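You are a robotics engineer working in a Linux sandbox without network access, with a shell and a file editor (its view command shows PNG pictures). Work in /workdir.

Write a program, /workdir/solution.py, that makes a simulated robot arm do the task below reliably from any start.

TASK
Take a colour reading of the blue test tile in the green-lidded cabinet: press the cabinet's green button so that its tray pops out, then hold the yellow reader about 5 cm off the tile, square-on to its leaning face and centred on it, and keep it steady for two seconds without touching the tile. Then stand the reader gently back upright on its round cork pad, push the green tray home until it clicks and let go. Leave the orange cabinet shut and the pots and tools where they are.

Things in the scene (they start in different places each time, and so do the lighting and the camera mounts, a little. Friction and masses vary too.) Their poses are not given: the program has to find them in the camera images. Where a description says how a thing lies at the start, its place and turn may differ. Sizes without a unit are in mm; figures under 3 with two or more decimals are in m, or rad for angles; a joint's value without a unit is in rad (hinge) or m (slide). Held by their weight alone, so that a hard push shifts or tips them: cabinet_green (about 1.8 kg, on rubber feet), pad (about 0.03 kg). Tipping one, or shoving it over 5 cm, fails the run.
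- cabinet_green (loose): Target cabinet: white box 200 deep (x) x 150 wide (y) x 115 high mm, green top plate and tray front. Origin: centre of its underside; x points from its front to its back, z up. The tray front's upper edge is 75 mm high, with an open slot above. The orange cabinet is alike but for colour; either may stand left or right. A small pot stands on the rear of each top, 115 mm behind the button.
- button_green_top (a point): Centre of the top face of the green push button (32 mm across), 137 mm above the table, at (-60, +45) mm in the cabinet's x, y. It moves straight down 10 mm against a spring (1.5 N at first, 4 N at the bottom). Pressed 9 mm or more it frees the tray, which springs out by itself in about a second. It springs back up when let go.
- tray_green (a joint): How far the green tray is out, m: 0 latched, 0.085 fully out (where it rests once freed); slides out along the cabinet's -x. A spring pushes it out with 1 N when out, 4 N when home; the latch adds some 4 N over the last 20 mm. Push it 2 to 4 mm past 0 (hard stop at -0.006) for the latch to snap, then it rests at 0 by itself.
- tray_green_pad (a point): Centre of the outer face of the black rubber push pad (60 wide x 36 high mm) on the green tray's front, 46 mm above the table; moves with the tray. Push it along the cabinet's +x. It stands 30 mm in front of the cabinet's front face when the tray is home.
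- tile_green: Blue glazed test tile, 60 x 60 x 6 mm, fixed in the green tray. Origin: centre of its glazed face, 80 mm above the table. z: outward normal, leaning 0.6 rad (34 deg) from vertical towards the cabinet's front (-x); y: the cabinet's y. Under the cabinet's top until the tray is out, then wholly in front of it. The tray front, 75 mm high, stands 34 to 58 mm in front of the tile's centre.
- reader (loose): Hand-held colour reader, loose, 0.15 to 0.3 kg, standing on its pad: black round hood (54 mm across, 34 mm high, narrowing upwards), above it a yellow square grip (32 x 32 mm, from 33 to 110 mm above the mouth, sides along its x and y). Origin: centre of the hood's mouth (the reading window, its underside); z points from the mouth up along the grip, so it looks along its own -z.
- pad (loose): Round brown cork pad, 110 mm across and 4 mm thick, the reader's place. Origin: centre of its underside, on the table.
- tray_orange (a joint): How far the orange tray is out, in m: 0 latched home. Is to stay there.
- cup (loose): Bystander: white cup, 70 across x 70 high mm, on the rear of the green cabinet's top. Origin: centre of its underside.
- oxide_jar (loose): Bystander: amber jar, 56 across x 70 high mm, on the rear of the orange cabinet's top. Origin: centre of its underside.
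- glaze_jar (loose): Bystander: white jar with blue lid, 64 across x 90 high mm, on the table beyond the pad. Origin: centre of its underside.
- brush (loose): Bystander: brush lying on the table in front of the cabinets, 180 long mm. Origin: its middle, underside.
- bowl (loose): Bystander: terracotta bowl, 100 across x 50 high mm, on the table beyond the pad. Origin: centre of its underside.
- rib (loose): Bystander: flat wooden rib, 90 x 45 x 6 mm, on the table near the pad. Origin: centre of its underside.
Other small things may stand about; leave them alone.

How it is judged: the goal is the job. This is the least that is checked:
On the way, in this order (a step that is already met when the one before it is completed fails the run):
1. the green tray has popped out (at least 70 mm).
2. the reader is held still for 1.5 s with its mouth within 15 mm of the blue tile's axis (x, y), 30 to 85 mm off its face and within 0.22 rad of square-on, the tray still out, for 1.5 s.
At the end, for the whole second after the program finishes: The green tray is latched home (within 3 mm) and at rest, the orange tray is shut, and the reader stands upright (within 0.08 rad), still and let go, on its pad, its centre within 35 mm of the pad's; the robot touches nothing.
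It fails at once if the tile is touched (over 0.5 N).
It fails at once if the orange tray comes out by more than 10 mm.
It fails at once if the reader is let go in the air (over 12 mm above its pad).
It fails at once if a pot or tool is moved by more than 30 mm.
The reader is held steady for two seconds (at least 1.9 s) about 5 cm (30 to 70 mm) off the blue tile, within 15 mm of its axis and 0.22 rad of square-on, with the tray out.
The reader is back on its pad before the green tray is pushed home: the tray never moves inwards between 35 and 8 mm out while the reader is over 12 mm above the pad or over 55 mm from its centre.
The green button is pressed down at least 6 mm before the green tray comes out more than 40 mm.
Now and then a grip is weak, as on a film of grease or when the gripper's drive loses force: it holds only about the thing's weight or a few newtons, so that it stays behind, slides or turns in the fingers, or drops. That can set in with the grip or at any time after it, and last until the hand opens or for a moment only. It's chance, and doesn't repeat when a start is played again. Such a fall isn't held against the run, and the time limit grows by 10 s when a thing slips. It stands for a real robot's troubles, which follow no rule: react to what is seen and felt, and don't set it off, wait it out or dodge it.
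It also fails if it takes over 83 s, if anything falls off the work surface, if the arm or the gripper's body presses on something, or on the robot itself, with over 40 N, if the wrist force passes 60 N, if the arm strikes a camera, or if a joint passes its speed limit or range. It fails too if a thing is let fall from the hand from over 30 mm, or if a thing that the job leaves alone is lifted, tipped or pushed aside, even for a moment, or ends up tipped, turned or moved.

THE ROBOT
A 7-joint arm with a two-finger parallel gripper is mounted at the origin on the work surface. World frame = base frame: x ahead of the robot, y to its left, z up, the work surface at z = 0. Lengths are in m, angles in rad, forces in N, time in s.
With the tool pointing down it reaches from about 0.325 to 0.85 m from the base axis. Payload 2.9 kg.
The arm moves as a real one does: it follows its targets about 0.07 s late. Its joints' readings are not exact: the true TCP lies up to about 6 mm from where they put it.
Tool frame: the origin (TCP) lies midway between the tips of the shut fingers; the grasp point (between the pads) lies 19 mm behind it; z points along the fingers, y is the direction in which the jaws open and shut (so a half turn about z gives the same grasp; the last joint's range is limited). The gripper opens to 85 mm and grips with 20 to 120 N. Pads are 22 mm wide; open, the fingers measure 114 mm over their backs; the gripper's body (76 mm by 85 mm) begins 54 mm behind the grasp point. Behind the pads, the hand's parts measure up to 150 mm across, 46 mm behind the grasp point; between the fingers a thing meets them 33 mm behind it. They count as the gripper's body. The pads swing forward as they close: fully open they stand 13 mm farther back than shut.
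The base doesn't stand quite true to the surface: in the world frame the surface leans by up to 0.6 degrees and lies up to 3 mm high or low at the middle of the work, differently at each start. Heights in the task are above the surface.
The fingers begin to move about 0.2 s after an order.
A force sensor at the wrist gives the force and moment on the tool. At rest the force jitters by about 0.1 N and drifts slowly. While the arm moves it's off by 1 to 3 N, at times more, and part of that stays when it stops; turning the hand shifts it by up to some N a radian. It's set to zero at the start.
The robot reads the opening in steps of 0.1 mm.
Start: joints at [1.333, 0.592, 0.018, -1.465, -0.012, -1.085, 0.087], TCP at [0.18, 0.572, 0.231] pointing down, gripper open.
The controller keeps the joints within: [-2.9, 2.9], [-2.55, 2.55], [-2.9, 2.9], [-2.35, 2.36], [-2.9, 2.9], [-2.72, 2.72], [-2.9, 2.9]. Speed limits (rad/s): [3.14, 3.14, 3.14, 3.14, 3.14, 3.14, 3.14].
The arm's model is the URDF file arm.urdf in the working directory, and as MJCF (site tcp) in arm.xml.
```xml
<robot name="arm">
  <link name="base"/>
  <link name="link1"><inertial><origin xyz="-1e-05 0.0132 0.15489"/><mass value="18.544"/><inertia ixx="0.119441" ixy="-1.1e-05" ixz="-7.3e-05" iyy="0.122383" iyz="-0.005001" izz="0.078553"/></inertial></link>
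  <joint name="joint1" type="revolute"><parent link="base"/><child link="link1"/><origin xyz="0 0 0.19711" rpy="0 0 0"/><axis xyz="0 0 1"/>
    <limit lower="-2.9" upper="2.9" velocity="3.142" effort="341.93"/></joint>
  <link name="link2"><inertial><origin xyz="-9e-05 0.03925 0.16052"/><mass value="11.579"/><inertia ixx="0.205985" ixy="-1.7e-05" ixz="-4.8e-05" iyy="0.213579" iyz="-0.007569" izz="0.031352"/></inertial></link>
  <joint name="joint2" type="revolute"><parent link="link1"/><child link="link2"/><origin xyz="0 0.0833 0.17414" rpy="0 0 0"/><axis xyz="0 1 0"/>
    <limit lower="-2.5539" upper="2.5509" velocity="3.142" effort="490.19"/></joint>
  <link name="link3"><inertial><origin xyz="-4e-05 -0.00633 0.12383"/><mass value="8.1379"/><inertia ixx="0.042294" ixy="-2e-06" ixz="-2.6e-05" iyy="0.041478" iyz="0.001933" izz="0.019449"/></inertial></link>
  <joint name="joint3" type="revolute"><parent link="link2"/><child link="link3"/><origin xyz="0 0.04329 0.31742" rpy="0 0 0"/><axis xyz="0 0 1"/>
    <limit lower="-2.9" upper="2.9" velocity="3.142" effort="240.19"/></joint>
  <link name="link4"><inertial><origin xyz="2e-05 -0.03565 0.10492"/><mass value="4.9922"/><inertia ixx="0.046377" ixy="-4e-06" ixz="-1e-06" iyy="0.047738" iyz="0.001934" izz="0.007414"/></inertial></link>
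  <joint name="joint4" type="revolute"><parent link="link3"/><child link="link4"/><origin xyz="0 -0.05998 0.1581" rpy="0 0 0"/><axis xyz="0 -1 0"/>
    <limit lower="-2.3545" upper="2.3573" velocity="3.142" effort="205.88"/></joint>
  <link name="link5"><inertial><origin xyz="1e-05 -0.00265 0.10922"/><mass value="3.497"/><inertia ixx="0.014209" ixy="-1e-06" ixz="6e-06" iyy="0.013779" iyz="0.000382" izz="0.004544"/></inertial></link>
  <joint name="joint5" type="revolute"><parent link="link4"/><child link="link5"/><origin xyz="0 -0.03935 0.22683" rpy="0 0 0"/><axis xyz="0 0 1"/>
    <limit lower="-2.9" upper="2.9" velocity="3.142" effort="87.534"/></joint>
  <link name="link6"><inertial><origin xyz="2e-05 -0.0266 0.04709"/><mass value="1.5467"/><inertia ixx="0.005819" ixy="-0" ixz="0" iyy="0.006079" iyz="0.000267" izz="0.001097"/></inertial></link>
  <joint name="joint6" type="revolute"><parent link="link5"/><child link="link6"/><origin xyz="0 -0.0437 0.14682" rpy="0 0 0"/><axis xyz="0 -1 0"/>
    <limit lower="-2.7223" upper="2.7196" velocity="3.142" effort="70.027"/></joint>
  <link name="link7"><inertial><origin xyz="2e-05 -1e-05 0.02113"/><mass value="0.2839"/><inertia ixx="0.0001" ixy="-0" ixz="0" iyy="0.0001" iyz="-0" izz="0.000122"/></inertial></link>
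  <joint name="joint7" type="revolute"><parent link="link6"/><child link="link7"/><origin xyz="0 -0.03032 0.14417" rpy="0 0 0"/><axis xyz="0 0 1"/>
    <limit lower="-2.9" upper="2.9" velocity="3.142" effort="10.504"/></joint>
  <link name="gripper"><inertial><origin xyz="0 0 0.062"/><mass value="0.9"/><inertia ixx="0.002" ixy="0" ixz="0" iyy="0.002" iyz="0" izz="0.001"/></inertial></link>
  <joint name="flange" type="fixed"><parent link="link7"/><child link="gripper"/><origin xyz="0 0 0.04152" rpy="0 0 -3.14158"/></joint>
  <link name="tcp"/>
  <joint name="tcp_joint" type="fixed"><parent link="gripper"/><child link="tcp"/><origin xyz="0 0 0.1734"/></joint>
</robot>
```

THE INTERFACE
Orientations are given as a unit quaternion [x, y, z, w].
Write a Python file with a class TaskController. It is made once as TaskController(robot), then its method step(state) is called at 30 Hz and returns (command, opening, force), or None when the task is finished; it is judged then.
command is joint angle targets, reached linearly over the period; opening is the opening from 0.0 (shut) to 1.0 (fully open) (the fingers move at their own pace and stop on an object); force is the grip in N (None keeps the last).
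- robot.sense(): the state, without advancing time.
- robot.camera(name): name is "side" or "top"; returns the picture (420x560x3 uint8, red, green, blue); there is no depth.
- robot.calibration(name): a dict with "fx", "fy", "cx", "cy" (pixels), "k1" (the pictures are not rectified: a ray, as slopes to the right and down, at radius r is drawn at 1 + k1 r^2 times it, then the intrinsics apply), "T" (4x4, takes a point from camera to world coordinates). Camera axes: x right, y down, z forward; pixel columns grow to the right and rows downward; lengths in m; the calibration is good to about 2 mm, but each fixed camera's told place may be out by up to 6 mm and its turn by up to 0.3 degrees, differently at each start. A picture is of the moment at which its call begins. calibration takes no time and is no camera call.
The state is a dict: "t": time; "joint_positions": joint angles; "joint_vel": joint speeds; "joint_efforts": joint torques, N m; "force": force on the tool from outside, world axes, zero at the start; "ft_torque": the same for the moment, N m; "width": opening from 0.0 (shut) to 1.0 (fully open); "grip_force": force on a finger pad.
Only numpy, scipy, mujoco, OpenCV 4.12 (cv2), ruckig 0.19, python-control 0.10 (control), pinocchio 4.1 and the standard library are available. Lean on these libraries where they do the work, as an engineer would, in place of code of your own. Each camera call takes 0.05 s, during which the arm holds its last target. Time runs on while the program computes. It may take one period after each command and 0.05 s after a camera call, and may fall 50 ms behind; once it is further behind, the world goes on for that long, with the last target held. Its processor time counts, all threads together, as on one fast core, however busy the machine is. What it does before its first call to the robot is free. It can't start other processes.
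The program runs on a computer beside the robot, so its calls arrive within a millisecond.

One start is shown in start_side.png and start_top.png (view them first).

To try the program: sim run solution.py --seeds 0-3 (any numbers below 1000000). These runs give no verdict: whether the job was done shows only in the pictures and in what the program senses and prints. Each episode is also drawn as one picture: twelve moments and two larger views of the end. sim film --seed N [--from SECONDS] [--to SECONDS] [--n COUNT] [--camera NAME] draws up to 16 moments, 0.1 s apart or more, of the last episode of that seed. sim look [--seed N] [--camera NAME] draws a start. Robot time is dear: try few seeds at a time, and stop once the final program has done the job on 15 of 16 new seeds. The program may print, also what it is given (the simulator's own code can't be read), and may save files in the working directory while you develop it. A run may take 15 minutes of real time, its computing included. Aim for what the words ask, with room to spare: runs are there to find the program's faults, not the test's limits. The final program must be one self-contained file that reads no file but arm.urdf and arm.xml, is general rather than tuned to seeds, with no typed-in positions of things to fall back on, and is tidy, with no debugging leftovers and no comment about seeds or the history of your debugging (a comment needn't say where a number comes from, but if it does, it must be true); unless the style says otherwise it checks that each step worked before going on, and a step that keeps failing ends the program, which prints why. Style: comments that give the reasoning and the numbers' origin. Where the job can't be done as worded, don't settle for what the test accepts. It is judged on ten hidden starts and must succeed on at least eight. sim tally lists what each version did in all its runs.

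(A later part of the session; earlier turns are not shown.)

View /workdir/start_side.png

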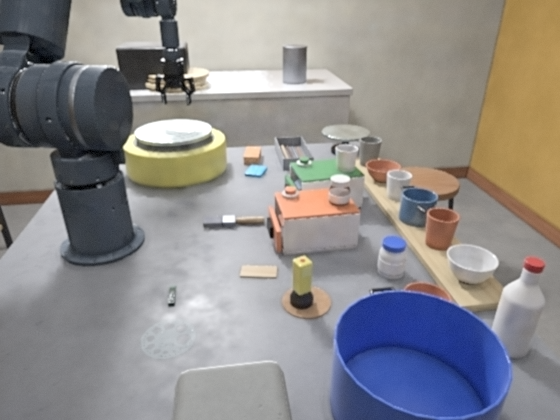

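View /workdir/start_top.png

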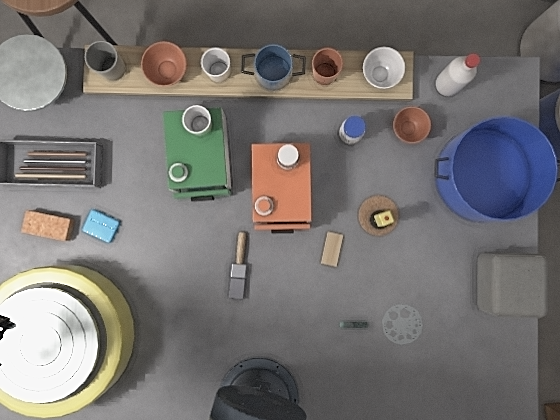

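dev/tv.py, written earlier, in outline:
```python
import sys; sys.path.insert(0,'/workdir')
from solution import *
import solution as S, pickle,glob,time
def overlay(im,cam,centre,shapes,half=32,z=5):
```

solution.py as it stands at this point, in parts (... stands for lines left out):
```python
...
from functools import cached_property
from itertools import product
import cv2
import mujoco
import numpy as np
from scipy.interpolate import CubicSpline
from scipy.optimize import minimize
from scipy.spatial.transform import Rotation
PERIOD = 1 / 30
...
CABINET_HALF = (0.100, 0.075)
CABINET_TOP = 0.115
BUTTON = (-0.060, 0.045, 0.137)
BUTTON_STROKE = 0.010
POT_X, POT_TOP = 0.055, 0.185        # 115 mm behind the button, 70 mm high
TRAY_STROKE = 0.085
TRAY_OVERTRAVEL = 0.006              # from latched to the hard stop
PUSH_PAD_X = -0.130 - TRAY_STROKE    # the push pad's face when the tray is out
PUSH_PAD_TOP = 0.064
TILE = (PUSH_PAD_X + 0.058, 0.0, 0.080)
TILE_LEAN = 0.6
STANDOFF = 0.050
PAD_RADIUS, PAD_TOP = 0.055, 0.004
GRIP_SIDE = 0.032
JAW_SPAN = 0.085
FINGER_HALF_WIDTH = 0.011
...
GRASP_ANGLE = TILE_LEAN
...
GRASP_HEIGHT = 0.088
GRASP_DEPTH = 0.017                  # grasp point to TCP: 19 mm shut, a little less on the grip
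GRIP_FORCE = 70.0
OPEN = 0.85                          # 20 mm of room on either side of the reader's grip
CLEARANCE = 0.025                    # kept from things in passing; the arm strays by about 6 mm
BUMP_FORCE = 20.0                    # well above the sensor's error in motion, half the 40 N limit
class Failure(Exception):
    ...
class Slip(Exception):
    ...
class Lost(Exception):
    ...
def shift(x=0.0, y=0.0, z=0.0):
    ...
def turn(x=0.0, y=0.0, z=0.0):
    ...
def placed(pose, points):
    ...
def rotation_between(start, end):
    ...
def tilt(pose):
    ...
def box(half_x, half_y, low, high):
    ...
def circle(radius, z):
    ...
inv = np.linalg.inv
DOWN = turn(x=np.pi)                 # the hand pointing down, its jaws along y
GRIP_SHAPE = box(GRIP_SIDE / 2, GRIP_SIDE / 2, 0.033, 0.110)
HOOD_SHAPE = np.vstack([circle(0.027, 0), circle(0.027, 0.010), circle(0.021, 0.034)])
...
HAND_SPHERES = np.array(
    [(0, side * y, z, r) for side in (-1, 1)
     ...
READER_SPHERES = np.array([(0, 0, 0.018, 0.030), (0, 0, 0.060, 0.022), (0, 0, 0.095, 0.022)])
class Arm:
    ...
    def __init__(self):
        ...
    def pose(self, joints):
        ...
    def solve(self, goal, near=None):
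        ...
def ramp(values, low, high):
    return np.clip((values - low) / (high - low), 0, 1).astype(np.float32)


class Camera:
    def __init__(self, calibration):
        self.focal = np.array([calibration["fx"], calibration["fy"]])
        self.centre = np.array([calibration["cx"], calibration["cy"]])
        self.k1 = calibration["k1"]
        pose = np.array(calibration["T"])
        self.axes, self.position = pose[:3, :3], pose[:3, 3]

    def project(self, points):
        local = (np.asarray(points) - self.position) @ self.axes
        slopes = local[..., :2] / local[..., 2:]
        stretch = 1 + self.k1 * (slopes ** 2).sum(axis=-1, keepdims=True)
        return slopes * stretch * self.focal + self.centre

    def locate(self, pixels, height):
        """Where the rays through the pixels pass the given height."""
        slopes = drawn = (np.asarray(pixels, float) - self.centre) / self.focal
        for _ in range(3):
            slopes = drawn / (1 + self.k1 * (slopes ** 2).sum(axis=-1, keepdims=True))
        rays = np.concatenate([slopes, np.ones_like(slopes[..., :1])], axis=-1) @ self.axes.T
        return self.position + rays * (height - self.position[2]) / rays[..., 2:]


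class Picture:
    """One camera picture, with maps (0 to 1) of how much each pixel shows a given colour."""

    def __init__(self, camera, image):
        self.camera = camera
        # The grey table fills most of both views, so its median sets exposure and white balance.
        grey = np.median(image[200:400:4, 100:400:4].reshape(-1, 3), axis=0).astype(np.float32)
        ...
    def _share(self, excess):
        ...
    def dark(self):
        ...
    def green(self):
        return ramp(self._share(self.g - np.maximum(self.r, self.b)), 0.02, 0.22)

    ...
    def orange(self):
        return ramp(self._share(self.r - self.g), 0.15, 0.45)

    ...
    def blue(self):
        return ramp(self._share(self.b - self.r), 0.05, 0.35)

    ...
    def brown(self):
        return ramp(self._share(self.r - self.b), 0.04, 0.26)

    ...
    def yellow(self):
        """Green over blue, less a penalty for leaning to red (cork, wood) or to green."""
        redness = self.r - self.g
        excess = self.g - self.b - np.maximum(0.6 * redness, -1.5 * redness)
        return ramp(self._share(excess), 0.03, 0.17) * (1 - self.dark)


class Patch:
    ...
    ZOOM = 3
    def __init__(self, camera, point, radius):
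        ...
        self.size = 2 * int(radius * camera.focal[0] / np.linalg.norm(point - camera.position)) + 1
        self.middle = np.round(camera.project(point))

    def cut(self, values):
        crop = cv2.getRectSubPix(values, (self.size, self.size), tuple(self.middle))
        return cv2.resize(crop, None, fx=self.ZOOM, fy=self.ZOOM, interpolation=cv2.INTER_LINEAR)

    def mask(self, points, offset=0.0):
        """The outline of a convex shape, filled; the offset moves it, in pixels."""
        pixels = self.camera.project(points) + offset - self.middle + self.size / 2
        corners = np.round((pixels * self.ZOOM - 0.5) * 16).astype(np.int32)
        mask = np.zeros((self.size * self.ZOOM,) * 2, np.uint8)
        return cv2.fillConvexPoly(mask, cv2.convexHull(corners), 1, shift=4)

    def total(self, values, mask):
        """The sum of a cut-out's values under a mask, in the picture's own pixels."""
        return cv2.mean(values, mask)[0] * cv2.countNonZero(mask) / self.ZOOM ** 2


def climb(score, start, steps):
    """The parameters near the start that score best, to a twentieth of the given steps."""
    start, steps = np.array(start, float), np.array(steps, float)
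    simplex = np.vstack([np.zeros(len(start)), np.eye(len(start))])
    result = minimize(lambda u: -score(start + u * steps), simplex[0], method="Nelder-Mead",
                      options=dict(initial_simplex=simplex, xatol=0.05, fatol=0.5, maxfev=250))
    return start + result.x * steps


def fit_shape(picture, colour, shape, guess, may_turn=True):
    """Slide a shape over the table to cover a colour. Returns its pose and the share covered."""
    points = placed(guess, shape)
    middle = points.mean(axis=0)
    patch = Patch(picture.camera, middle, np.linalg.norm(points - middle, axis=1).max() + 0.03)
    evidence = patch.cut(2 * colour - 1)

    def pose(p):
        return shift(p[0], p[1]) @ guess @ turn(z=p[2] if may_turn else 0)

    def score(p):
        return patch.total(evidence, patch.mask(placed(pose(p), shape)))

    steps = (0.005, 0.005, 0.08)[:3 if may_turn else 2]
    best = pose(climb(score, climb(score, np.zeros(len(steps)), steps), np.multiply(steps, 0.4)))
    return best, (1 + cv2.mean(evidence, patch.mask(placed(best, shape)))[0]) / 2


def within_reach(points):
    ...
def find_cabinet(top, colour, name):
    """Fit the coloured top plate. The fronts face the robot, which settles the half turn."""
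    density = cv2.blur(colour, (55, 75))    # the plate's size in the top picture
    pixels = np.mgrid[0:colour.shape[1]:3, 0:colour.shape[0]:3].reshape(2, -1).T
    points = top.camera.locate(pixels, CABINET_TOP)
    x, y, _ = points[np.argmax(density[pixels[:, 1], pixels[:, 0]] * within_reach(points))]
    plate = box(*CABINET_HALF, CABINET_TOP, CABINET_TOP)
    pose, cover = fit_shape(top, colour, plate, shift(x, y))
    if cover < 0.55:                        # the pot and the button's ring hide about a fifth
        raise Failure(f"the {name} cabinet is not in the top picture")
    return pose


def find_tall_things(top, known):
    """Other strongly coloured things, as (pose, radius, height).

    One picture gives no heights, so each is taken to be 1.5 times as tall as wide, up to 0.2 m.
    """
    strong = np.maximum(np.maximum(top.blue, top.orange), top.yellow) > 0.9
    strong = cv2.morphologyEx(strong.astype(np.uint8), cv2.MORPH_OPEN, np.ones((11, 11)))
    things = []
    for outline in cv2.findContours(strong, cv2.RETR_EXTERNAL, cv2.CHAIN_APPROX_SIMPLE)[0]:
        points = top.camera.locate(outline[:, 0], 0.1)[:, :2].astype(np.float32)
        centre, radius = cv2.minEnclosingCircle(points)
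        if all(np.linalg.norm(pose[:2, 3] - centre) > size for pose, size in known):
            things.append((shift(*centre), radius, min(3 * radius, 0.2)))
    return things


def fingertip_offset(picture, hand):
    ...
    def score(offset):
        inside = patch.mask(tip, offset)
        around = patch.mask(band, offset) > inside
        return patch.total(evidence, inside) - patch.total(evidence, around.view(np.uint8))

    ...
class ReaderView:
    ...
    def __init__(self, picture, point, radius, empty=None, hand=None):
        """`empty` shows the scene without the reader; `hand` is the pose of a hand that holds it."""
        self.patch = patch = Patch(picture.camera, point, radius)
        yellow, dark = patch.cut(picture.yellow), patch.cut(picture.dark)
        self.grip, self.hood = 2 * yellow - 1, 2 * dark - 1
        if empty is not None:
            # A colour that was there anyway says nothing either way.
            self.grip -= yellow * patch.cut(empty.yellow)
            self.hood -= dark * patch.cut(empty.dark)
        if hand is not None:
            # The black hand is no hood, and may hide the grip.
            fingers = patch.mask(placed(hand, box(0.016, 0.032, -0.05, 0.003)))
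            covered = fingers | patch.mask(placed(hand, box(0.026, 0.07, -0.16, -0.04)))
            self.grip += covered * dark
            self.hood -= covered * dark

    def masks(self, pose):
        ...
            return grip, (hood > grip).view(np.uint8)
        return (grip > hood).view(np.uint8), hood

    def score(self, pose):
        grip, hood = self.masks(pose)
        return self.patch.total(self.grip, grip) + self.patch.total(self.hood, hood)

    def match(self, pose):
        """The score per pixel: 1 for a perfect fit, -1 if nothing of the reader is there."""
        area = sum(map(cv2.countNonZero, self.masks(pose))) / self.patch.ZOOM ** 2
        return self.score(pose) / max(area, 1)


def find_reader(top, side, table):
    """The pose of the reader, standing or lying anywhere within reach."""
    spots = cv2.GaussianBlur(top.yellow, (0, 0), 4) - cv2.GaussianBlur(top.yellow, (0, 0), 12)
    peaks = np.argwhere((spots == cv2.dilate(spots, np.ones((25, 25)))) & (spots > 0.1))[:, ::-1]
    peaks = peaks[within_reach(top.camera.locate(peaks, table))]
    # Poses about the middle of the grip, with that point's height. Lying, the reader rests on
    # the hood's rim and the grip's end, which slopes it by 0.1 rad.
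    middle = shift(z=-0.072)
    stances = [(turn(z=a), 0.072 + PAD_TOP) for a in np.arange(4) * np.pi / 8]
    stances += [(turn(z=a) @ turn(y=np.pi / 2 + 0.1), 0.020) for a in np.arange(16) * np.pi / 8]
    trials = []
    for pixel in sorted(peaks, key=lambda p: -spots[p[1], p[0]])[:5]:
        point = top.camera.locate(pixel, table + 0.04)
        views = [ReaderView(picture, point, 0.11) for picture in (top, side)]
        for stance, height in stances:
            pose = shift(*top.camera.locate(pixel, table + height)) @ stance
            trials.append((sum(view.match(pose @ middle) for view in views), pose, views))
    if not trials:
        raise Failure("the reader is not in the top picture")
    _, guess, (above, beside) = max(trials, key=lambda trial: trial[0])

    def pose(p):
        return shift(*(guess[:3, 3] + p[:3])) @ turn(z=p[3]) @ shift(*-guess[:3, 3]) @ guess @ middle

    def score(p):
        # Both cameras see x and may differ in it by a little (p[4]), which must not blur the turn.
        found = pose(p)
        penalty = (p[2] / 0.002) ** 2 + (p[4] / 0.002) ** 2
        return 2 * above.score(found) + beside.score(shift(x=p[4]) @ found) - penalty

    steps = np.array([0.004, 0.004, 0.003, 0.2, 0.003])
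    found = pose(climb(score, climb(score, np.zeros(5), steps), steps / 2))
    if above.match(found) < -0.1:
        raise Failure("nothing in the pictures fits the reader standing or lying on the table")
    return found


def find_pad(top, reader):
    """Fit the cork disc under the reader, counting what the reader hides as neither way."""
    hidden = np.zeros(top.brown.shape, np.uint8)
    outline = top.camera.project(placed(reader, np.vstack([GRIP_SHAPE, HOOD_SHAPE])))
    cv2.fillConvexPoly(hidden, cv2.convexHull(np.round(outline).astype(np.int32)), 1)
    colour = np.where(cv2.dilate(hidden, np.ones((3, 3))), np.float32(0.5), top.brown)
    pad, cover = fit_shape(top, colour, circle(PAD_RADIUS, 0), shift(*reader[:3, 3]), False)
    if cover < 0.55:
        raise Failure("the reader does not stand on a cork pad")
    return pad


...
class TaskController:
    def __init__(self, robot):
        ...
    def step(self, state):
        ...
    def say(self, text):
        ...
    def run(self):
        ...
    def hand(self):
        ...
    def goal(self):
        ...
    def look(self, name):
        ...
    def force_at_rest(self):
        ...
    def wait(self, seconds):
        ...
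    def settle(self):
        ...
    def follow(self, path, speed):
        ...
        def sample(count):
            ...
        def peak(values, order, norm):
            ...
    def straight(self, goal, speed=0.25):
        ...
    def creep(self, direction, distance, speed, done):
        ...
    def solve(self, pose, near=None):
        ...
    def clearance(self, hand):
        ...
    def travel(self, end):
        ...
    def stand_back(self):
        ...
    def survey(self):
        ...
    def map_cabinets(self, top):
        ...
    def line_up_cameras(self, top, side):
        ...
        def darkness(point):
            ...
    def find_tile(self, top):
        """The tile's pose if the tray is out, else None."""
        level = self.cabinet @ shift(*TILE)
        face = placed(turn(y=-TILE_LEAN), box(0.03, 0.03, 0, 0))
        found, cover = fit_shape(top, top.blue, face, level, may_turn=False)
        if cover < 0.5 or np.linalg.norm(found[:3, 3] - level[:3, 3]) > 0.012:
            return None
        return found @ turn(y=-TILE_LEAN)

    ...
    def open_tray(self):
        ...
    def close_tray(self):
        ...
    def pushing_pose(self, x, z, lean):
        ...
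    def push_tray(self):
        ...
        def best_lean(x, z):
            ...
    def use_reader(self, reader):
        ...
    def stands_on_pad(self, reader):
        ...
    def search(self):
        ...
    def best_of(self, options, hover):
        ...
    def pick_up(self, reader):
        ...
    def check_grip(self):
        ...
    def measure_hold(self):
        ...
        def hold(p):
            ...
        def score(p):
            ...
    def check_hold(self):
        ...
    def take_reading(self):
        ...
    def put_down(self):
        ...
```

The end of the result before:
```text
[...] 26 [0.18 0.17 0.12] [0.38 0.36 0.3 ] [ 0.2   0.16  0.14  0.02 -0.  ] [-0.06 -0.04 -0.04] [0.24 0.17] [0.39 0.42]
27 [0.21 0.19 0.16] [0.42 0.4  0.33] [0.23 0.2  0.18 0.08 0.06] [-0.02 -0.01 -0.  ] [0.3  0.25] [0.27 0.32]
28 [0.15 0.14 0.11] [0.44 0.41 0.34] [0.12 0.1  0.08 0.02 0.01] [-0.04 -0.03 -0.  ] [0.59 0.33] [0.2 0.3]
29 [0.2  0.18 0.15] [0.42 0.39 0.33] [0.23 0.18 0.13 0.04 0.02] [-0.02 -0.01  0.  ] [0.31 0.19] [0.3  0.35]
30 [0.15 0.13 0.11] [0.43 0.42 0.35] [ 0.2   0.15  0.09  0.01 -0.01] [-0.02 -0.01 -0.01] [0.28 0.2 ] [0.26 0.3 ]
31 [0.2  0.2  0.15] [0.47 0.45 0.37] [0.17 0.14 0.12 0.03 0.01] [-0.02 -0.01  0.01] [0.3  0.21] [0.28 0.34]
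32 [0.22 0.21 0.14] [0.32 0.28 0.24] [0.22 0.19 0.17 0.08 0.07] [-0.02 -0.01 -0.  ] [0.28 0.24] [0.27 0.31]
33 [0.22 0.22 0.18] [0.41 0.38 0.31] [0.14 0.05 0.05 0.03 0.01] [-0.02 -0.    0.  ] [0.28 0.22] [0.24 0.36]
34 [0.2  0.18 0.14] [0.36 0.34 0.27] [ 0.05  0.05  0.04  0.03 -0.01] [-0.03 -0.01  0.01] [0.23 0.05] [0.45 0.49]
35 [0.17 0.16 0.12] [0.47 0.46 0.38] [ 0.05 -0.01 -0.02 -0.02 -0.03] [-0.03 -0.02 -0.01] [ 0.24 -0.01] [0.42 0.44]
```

```bash
cd /workdir; python3 - <<'E'
s=open('solution.py').read()
def rep(a,b):
    global s
    assert s.count(a)==1,a
    s=s.replace(a,b)
rep('''"""One camera picture, with maps (0 to 1) of how much each pixel shows a given colour."""''','''"""One camera picture, with maps of how strongly each pixel shows a colour (0 for grey)."""''')
rep("ramp(self._share(self.g - np.maximum(self.r, self.b)), 0.02, 0.22)","self._share(self.g - np.maximum(self.r, self.b))")
rep("ramp(self._share(self.r - self.g), 0.15, 0.45)","self._share(self.r - self.g)")
rep("ramp(self._share(self.b - self.r), 0.05, 0.35)","self._share(self.b - self.r)")
rep("ramp(self._share(self.r - self.b), 0.04, 0.26)","self._share(self.r - self.b)")
rep("ramp(self._share(excess), 0.03, 0.17) * (1 - self.dark)","self._share(excess) * (1 - self.dark)")
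rep('''def fit_shape(picture, colour, shape, guess, may_turn=True):
    """Slide a shape over the table to cover a colour. Returns its pose and the share covered."""''','''def fit_shape(picture, colour, shape, guess, may_turn=True, hidden=None):
    """Slide a shape over the table to cover a colour. Returns its pose and the share covered.

    Colour under the `hidden` shape counts neither way.
    """''')
rep('''    evidence = patch.cut(2 * colour - 1)
''','''    colour = patch.cut(colour)
    # The light changes a colour's strength, so the edge is put at half of what is found inside.
    # The table itself shows up to about 0.05 of any colour.
    level = max(np.median(colour[patch.mask(points) > 0]), 0.1)
    evidence = 2 * ramp(colour, 0, level) - 1
    if hidden is not None:
        evidence[patch.mask(hidden) > 0] = 0
''')
rep('''    strong = np.maximum(np.maximum(top.blue, top.orange), top.yellow) > 0.9
''','''    strong = (top.blue > 0.25) | (top.orange > 0.27) | (top.yellow > 0.12)
''')
rep('''        yellow, dark = patch.cut(picture.yellow), patch.cut(picture.dark)
''','''        yellow, dark = patch.cut(picture.yellow), patch.cut(picture.dark)
        # The grip covers well over 60 pixels; its strength is 0.1 to 0.25, as the light has it.
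        level = np.clip(np.sort(yellow, axis=None)[-60 * patch.ZOOM ** 2], 0.1, 0.25)
        yellow = ramp(yellow, 0.1 * level, 0.9 * level)
''')
rep("self.grip -= yellow * patch.cut(empty.yellow)","self.grip -= yellow * ramp(patch.cut(empty.yellow), 0.1 * level, 0.9 * level)")
rep('''    spots = cv2.GaussianBlur(top.yellow, (0, 0), 4) - cv2.GaussianBlur(top.yellow, (0, 0), 12)
''','''    yellow = np.maximum(top.yellow, 0)
    spots = cv2.GaussianBlur(yellow, (0, 0), 4) - cv2.GaussianBlur(yellow, (0, 0), 12)
''')
rep("(spots > 0.1)","(spots > 0.02)")
a=s.index('    """Fit the cork disc under'); b=s.index('    if cover < 0.55:\n        raise Failure("the reader does not stand')
s=s[:a]+'''    hidden = placed(reader, np.vstack([GRIP_SHAPE, HOOD_SHAPE]))
    pad, cover = fit_shape(top, top.brown, circle(PAD_RADIUS, 0), shift(*reader[:3, 3]),
                           may_turn=False, hidden=hidden)
'''+s[b:]
open('solution.py','w').write(s)
E
python3 dev/tv.py
```

View /workdir/dev/z.png

```text
0.03578758239746094 0.09776854515075684 [ 0.48472443 -0.29652892  0.00434526] [(array([-0.  ,  0.52]), 0.07), (array([0.04, 0.65]), 0.01), (array([0.26, 0.66]), 0.02), (array([0.17, 0.51]), 0.19), (array([0.45, 0.41]), 0.05), (array([0.68, 0.17]), 0.02), (array([ 0.71, -0.37]), 0.04), (array([ 0.74, -0.22]), 0.03), (array([ 0.67, -0.61]), 0.19), (array([ 0.89, -0.17]), 0.04), (array([0.88, 0.26]), 0.05)]
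0.03874039649963379 0.09264850616455078 [ 0.48990224 -0.32797534  0.00574326] [(array([0.01, 0.61]), 0.02), (array([0.02, 0.46]), 0.03), (array([0.19, 0.51]), 0.19), (array([0.46, 0.41]), 0.04), (array([ 0.68, -0.38]), 0.04), (array([ 0.73, -0.27]), 0.03), (array([ 0.66, -0.6 ]), 0.18), (array([ 0.9 , -0.16]), 0.04), (array([ 0.9 , -0.02]), 0.04), (array([0.89, 0.27]), 0.06)]
0.03352022171020508 0.08394503593444824 [0.32123449 0.53154946 0.00289169] [(array([0.21, 0.51]), 0.19), (array([ 0.5 , -0.29]), 0.02), (array([ 0.66, -0.31]), 0.04), (array([ 0.75, -0.24]), 0.03), (array([ 0.64, -0.59]), 0.18), (array([ 0.88, -0.15]), 0.04), (array([0.87, 0.27]), 0.05)]
0.03251004219055176 0.09563684463500977 [ 0.40229806 -0.27313166  0.00504587] [(array([0.18, 0.52]), 0.19), (array([ 0.68, -0.24]), 0.03), (array([ 0.67, -0.38]), 0.04), (array([ 0.64, -0.6 ]), 0.17), (array([ 0.9 , -0.16]), 0.04), (array([ 0.89, -0.02]), 0.04), (array([0.89, 0.27]), 0.06)]
```

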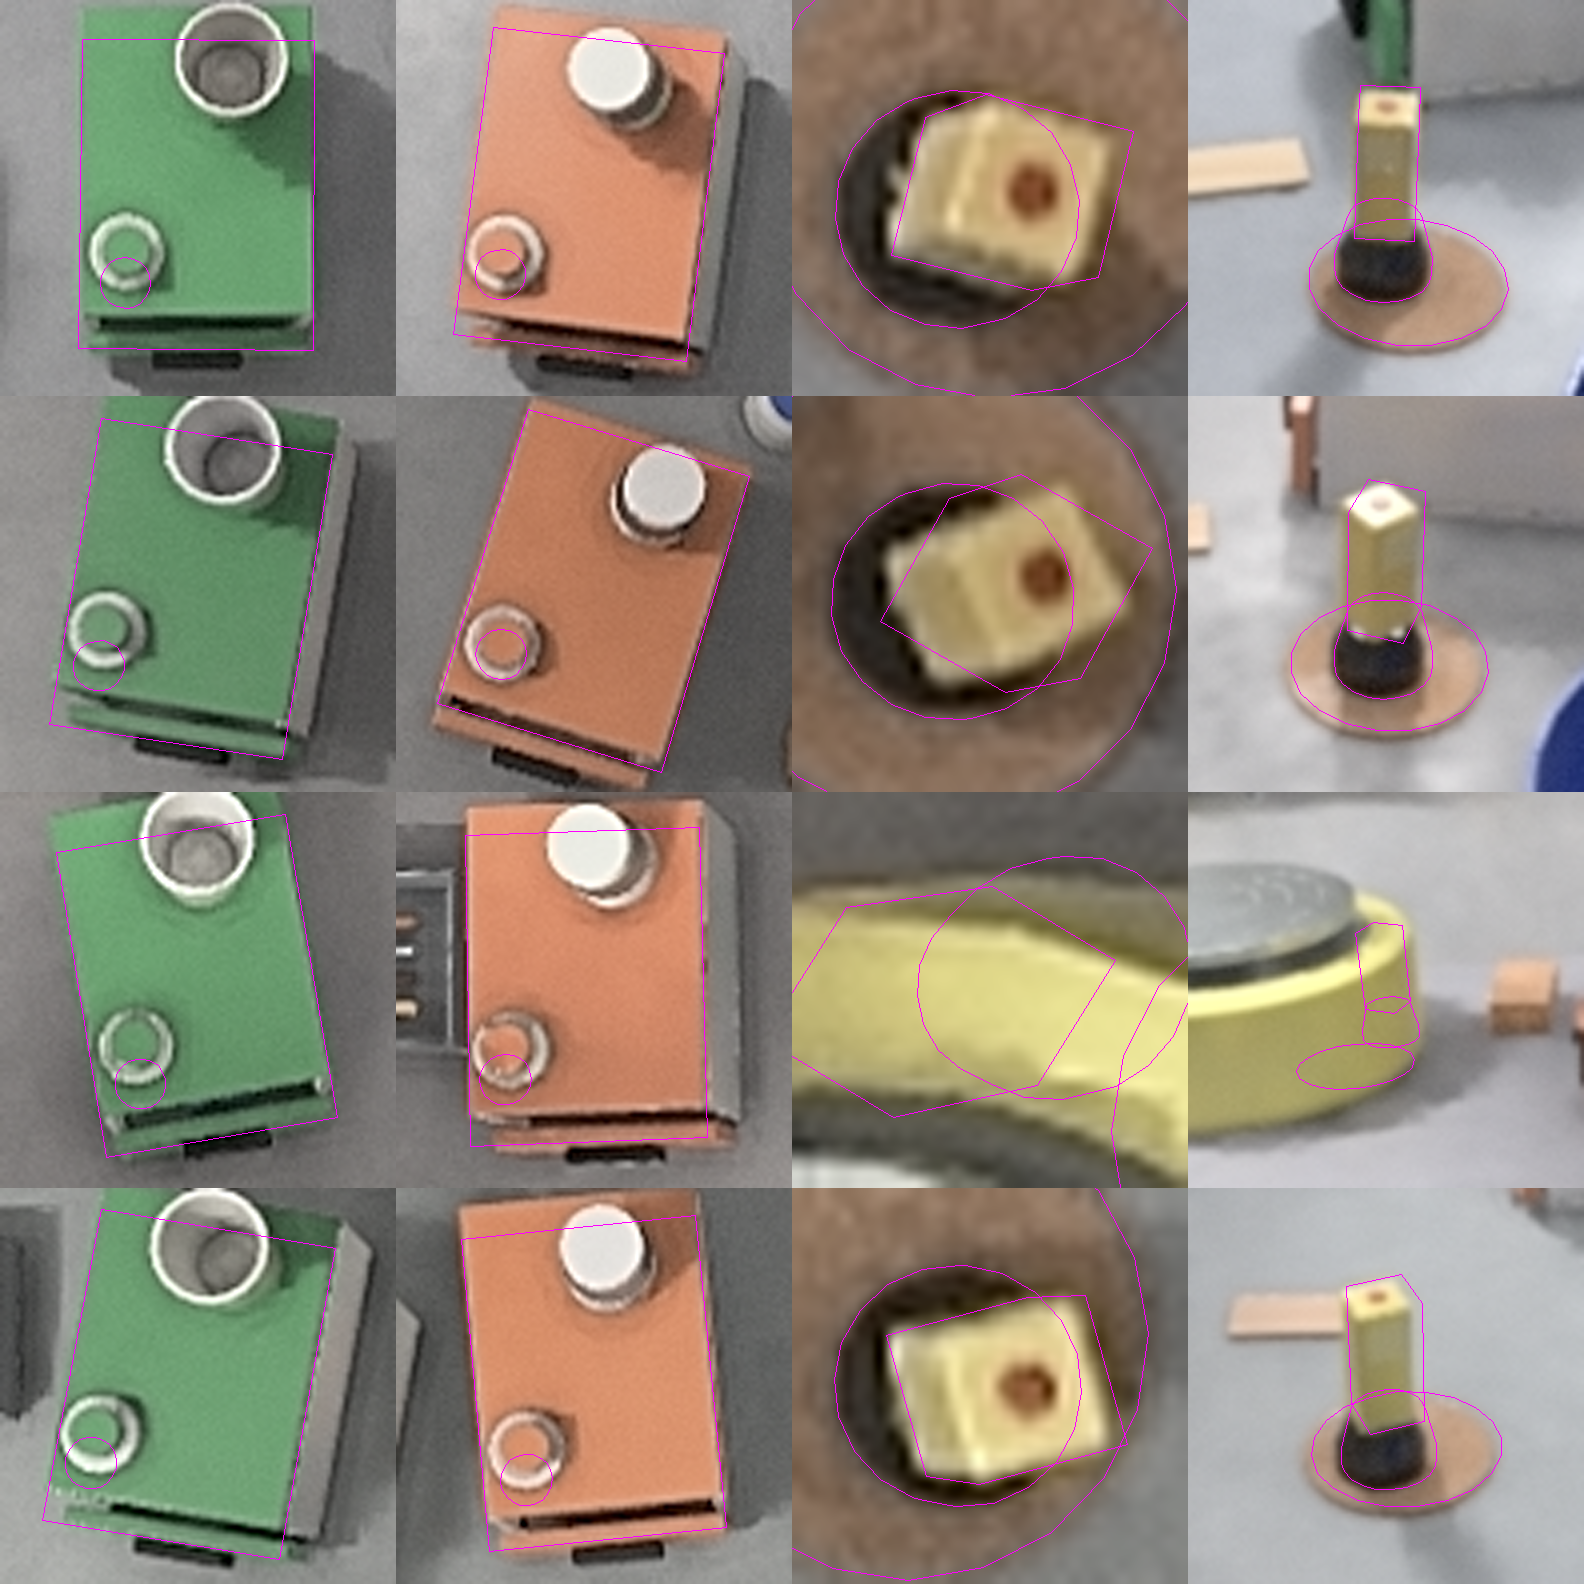

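```bash
cd /workdir; python3 - <<'E'
s=open('solution.py').read()
def rep(a,b):
    global s
    assert s.count(a)==1,a
    s=s.replace(a,b)
rep('''def fit_shape(picture, colour, shape, guess, may_turn=True, hidden=None):''','''def fit_shape(picture, colour, shape, border, guess, may_turn=True, hidden=None):''')
rep('''    Colour under the `hidden` shape counts neither way.
''','''    The colour has to end within the larger `border` shape. Under `hidden` it counts neither way.
''')
rep('''        return patch.total(evidence, patch.mask(placed(pose(p), shape)))
''','''        return patch.contrast(evidence, placed(pose(p), shape), placed(pose(p), border))
''')
rep('''

def climb(''','''
    def contrast(self, values, shape, border, offset=0.0):
        """The total within a shape, less that in the band between it and its border."""
        inside = self.mask(shape, offset)
        band = (self.mask(border, offset) > inside).view(np.uint8)
        return self.total(values, inside) - self.total(values, band)


def climb(''')
rep('''        inside = patch.mask(tip, offset)
        around = patch.mask(band, offset) > inside
        return patch.total(evidence, inside) - patch.total(evidence, around.view(np.uint8))
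''','''        return patch.contrast(evidence, tip, band, offset)
''')
rep('''    pose, cover = fit_shape(top, colour, plate, shift(x, y))
''','''    # No border at the front, where the tray shows the same colour beyond a dark slot.
    border = box(0.109, 0.085, CABINET_TOP, CABINET_TOP) + (0.009, 0, 0)
    pose, cover = fit_shape(top, colour * (1 - top.dark), plate, border, shift(x + 0.02, y))
''')
rep('''circle(PAD_RADIUS, 0), shift(*reader[:3, 3]),
                           may_turn''','''circle(PAD_RADIUS, 0), circle(PAD_RADIUS + 0.008, 0),
                           shift(*reader[:3, 3]), may_turn''')
rep('''        face = placed(turn(y=-TILE_LEAN), box(0.03, 0.03, 0, 0))
        found, cover = fit_shape(top, top.blue, face, level, may_turn=False)''','''        face, border = (placed(turn(y=-TILE_LEAN), box(half, half, 0, 0)) for half in (0.03, 0.038))
        found, cover = fit_shape(top, top.blue * (1 - top.dark), face, border, level, may_turn=False)''')
rep("spots = cv2.GaussianBlur(yellow, (0, 0), 4) - cv2.GaussianBlur(yellow, (0, 0), 12)","""# Small yellow spots stand out in this difference; wide yellow things cancel.
    spots = cv2.blur(yellow, (11, 11)) - 2.2 * cv2.blur(yellow, (51, 51))""")
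rep('''        if empty is not None:
''','''        brightness = patch.cut(np.log(picture.g + 0.3))
        self.slopes = np.dstack(np.gradient(brightness)[::-1]) * patch.ZOOM
        if empty is not None:
''')
rep('''    def match(self, pose):''','''    def sharpness(self, pose):
        """How well the grip's outline lies on steps in brightness, which are crisper than colour."""
        corners = cv2.convexHull(self.patch.pixels(placed(pose, GRIP_SHAPE)).astype(np.float32))
        sides = np.roll(corners, -1, axis=0) - corners
        spots = corners + sides * np.linspace(0.1, 0.9, 8, dtype=np.float32)[:, None]
        slopes = cv2.remap(self.slopes, spots, None, cv2.INTER_LINEAR)
        across = np.abs(slopes[..., 0] * sides[..., 1] - slopes[..., 1] * sides[..., 0])
        return across.mean(axis=1).sum() / self.patch.ZOOM

    def match(self, pose):''')
rep('''    def mask(self, points, offset=0.0):
        """The outline of a convex shape, filled; the offset moves it, in pixels."""
        pixels = self.camera.project(points) + offset - self.middle + self.size / 2
        corners = np.round((pixels * self.ZOOM - 0.5) * 16).astype(np.int32)
''','''    def pixels(self, points):
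        return (self.camera.project(points) - self.middle + self.size / 2) * self.ZOOM - 0.5

    def mask(self, points, offset=0.0):
        """The outline of a convex shape, filled; the offset moves it, in the picture's pixels."""
        corners = np.round((self.pixels(points) + np.multiply(offset, self.ZOOM)) * 16).astype(np.int32)
''')
rep('''        return 2 * above.score(found) + beside.score(shift(x=p[4]) @ found) - penalty

    steps = np.array([0.004, 0.004, 0.003, 0.2, 0.003])
    found = pose(climb(score, climb(score, np.zeros(5), steps), steps / 2))
''','''        return sum(view.score(seen) + 12 * view.sharpness(seen)
                   for view, seen in ((above, found), (beside, shift(x=p[4]) @ found))) - penalty

    steps = np.array([0.004, 0.004, 0.003, 0.2, 0.003])
    rough = climb(score, np.zeros(5), steps)
    turns = (0, 0.4, 0.8, -0.4) if tilt(guess) < 0.5 else (0,)
    found = pose(max((climb(score, rough + (0, 0, 0, a, 0), steps / 2) for a in turns), key=score))
''')
open('solution.py','w').write(s)
E
python3 dev/tv.py | cut -c1-100
```

View /workdir/dev/z.png

```text
0.07916927337646484 0.31791186332702637 [ 0.48399832 -0.29483347  0.00220005] [(array([-0.  ,  0.52]
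0.09058713912963867 0.3004603385925293 [ 0.48991665 -0.32629248  0.0031026 ] [(array([0.01, 0.61]), 
Traceback (most recent call last):
  File "/workdir/dev/tv.py", line 16, in <module>
    g=find_cabinet(top,top.green,'g'); o=find_cabinet(top,top.orange,'o'); t1=time.time(); r=find_reader(top,side,0); t2=time.time(); p=find_pad(top,r)
                                                                                                                                        ~~~~~~~~^^^^^^^
  File "/workdir/solution.py", line 447, in find_pad
    raise Failure("the reader does not stand on a cork pad")
solution.Failure: the reader does not stand on a cork pad
```

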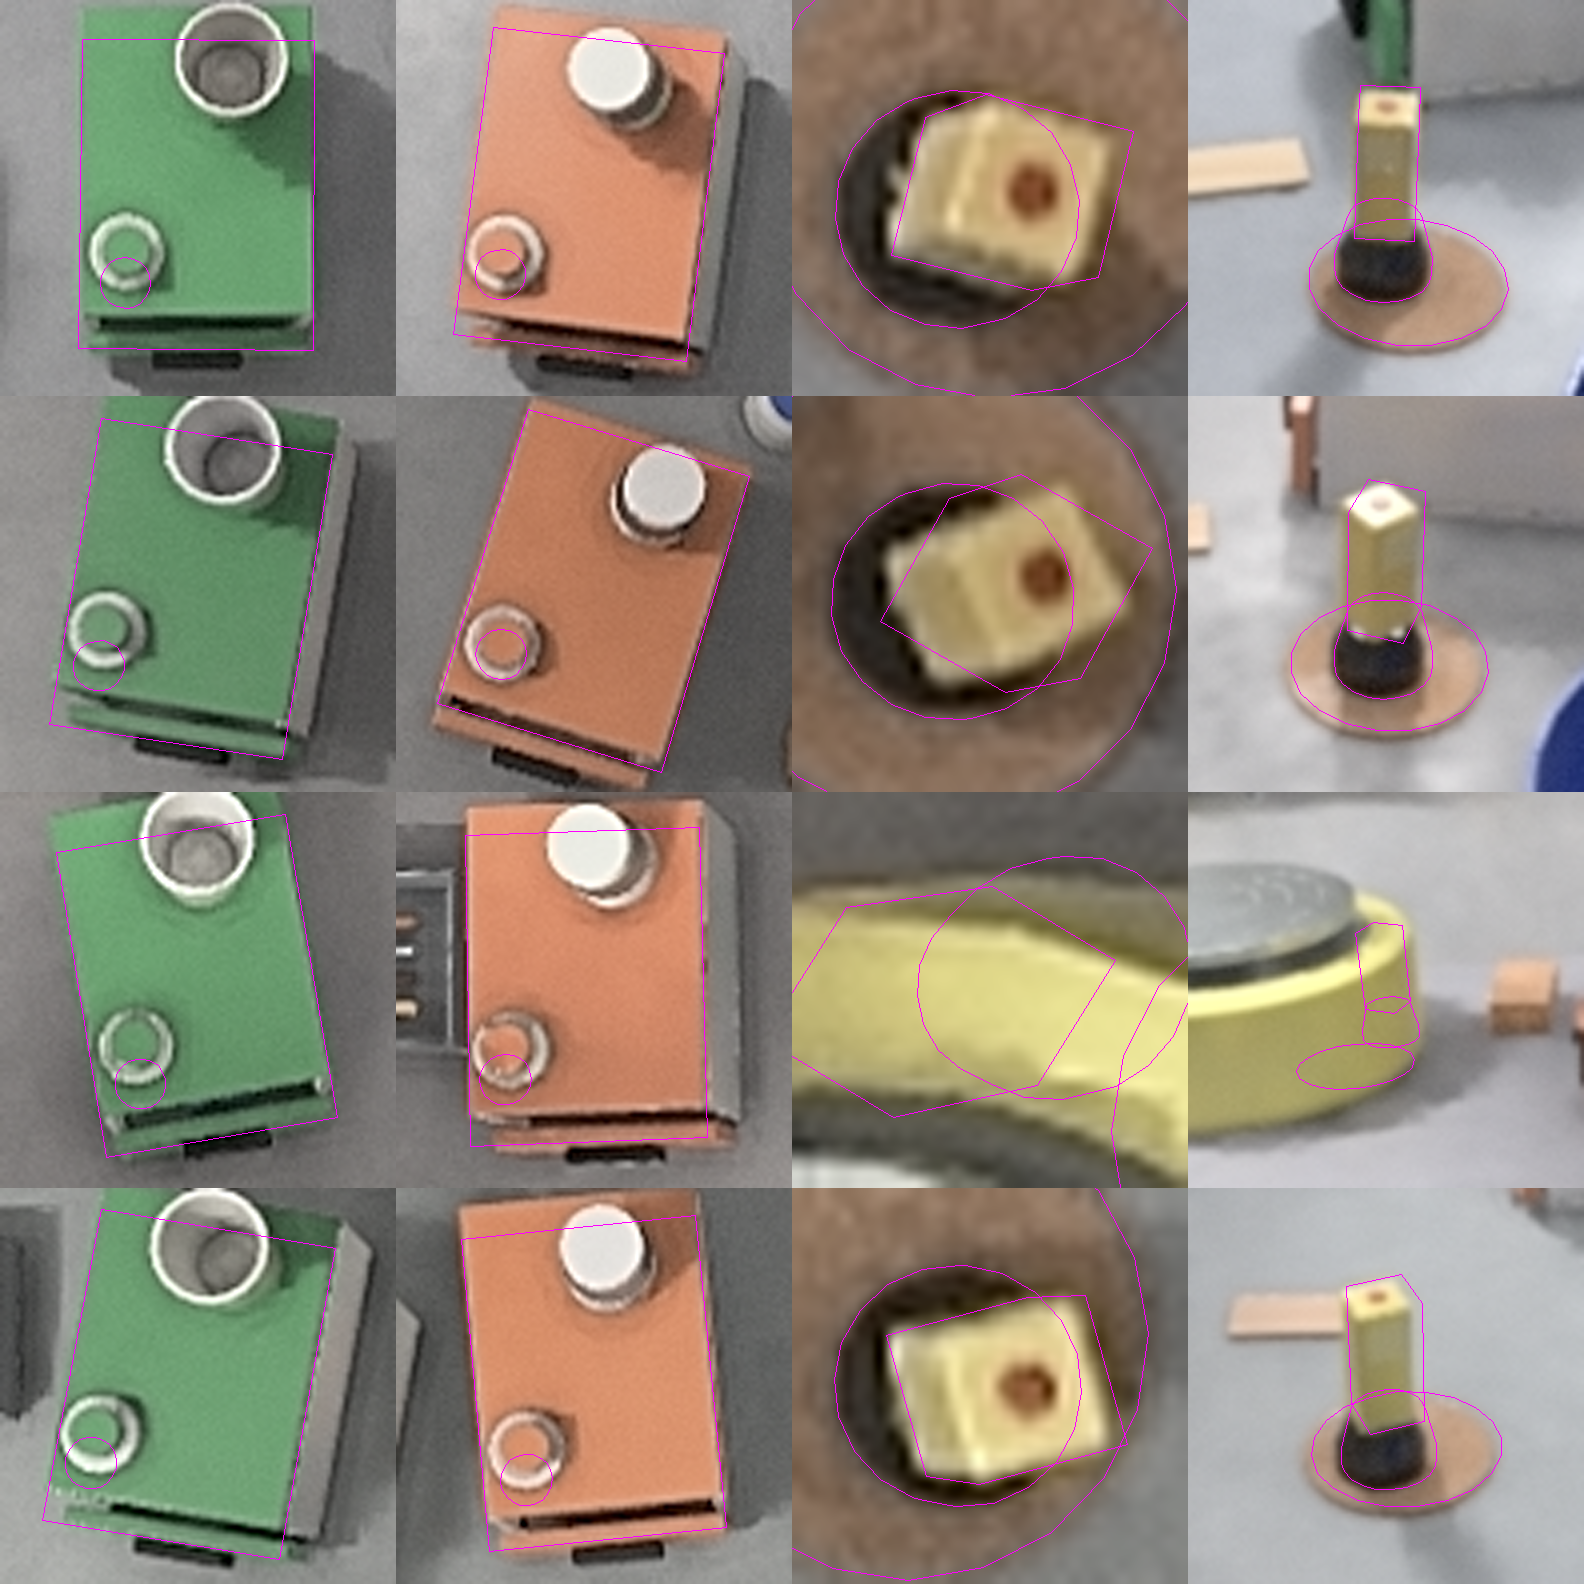

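```bash
cd /workdir; rm dev/z.png; python3 - <<'E'
import sys; sys.path.insert(0,'dev')
from tv import *
d=pickle.load(open(sorted(glob.glob('dev/g_*.pkl'))[2],'rb')); ct,cs=Camera(d['ctop']),Camera(d['cside'])
top,side=Picture(ct,d['top'][0]),Picture(cs,d['side'][0])
y=np.maximum(top.yellow,0); spots=cv2.blur(y,(11,11))-2.2*cv2.blur(y,(51,51))
peaks=np.argwhere((spots == cv2.dilate(spots, np.ones((25, 25)))) & (spots > 0.02))[:, ::-1]
for p in peaks:
    pt=ct.locate(p,.076); v=[ReaderView(P,pt,.11) for P in(top,side)]
    print(p,spots[p[1],p[0]].round(3),pt.round(2),[round(w.match(shift(*pt)@shift(z=-.072)),2) for w in v])
print(find_reader(top,side,0))
E
```

```text
[397  65] 0.041 [ 0.91 -0.36  0.08] [-0.31, -0.47]
[297  66] 0.025 [ 0.91 -0.1   0.08] [-0.22, -0.96]
[188  69] 0.026 [0.91 0.2  0.08] [-0.06, -0.67]
[128  72] 0.022 [0.91 0.36 0.08] [0.05, -0.47]
[395  98] 0.044 [ 0.82 -0.35  0.08] [0.23, -0.17]
[ 85 104] 0.043 [0.82 0.47 0.08] [0.11, -0.95]
[ 19 197] 0.023 [0.58 0.64 0.08] [-0.69, -0.9]
[374 220] 0.123 [ 0.5  -0.29  0.08] [0.34, 0.18]
[220 243] 0.035 [0.45 0.12 0.08] [-0.57, -1.0]
[ 28 246] 0.02 [0.45 0.61 0.08] [-0.61, -0.91]
[315 285] 0.039 [ 0.33 -0.13  0.08] [-0.08, -1.0]
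[ 27 299] 0.071 [0.31 0.62 0.08] [0.27, 0.13]
[117 396] 0.024 [0.06 0.38 0.08] [-0.49, 0.29]
[  0 419] 0.117 [0.01 0.68 0.08] [-0.05, -0.75]
[[-0.04555433  0.88982426  0.45402378  0.27345447]
 [ 0.0888342   0.45630339 -0.88537884  0.70735129]
 [-0.99500417  0.         -0.09983342  0.03005839]
 [ 0.          0.          0.          1.        ]]
```

```bash
cd /workdir; python3 - <<'E'
s=open('solution.py').read()
def rep(a,b):
    global s
    assert s.count(a)==1,a
    s=s.replace(a,b)
a=s.index('    yellow = np.maximum(top.yellow, 0)'); b=s.index('    peaks = np.argwhere')
s=s[:a]+'''    yellow = cv2.blur(top.yellow, (9, 9))
    # Yellow areas several times the reader's 150 to 400 pixels are something else.
    _, labels, stats, _ = cv2.connectedComponentsWithStats((yellow > 0.07).astype(np.uint8))
    spots = yellow * ((stats[:, cv2.CC_STAT_AREA] < 1800)[labels] & (labels > 0))
'''+s[b:]
rep("(spots > 0.02)","(spots > 0)")
open('solution.py','w').write(s)
E
python3 dev/tv.py | cut -c1-100
```

View /workdir/dev/z.png

```text
0.08315277099609375 0.27942419052124023 [ 0.48397296 -0.29485473  0.00217452] [(array([-0.  ,  0.52]
0.07496452331542969 0.2625436782836914 [ 0.48991665 -0.32629248  0.0031026 ] [(array([0.01, 0.61]), 
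0.08155226707458496 0.2942357063293457 [ 0.49982942 -0.29053275 -0.00771538] [(array([0.21, 0.51]), 
0.08272576332092285 0.3164255619049072 [ 0.40191991 -0.27152155  0.00388694] [(array([0.18, 0.52]),
```

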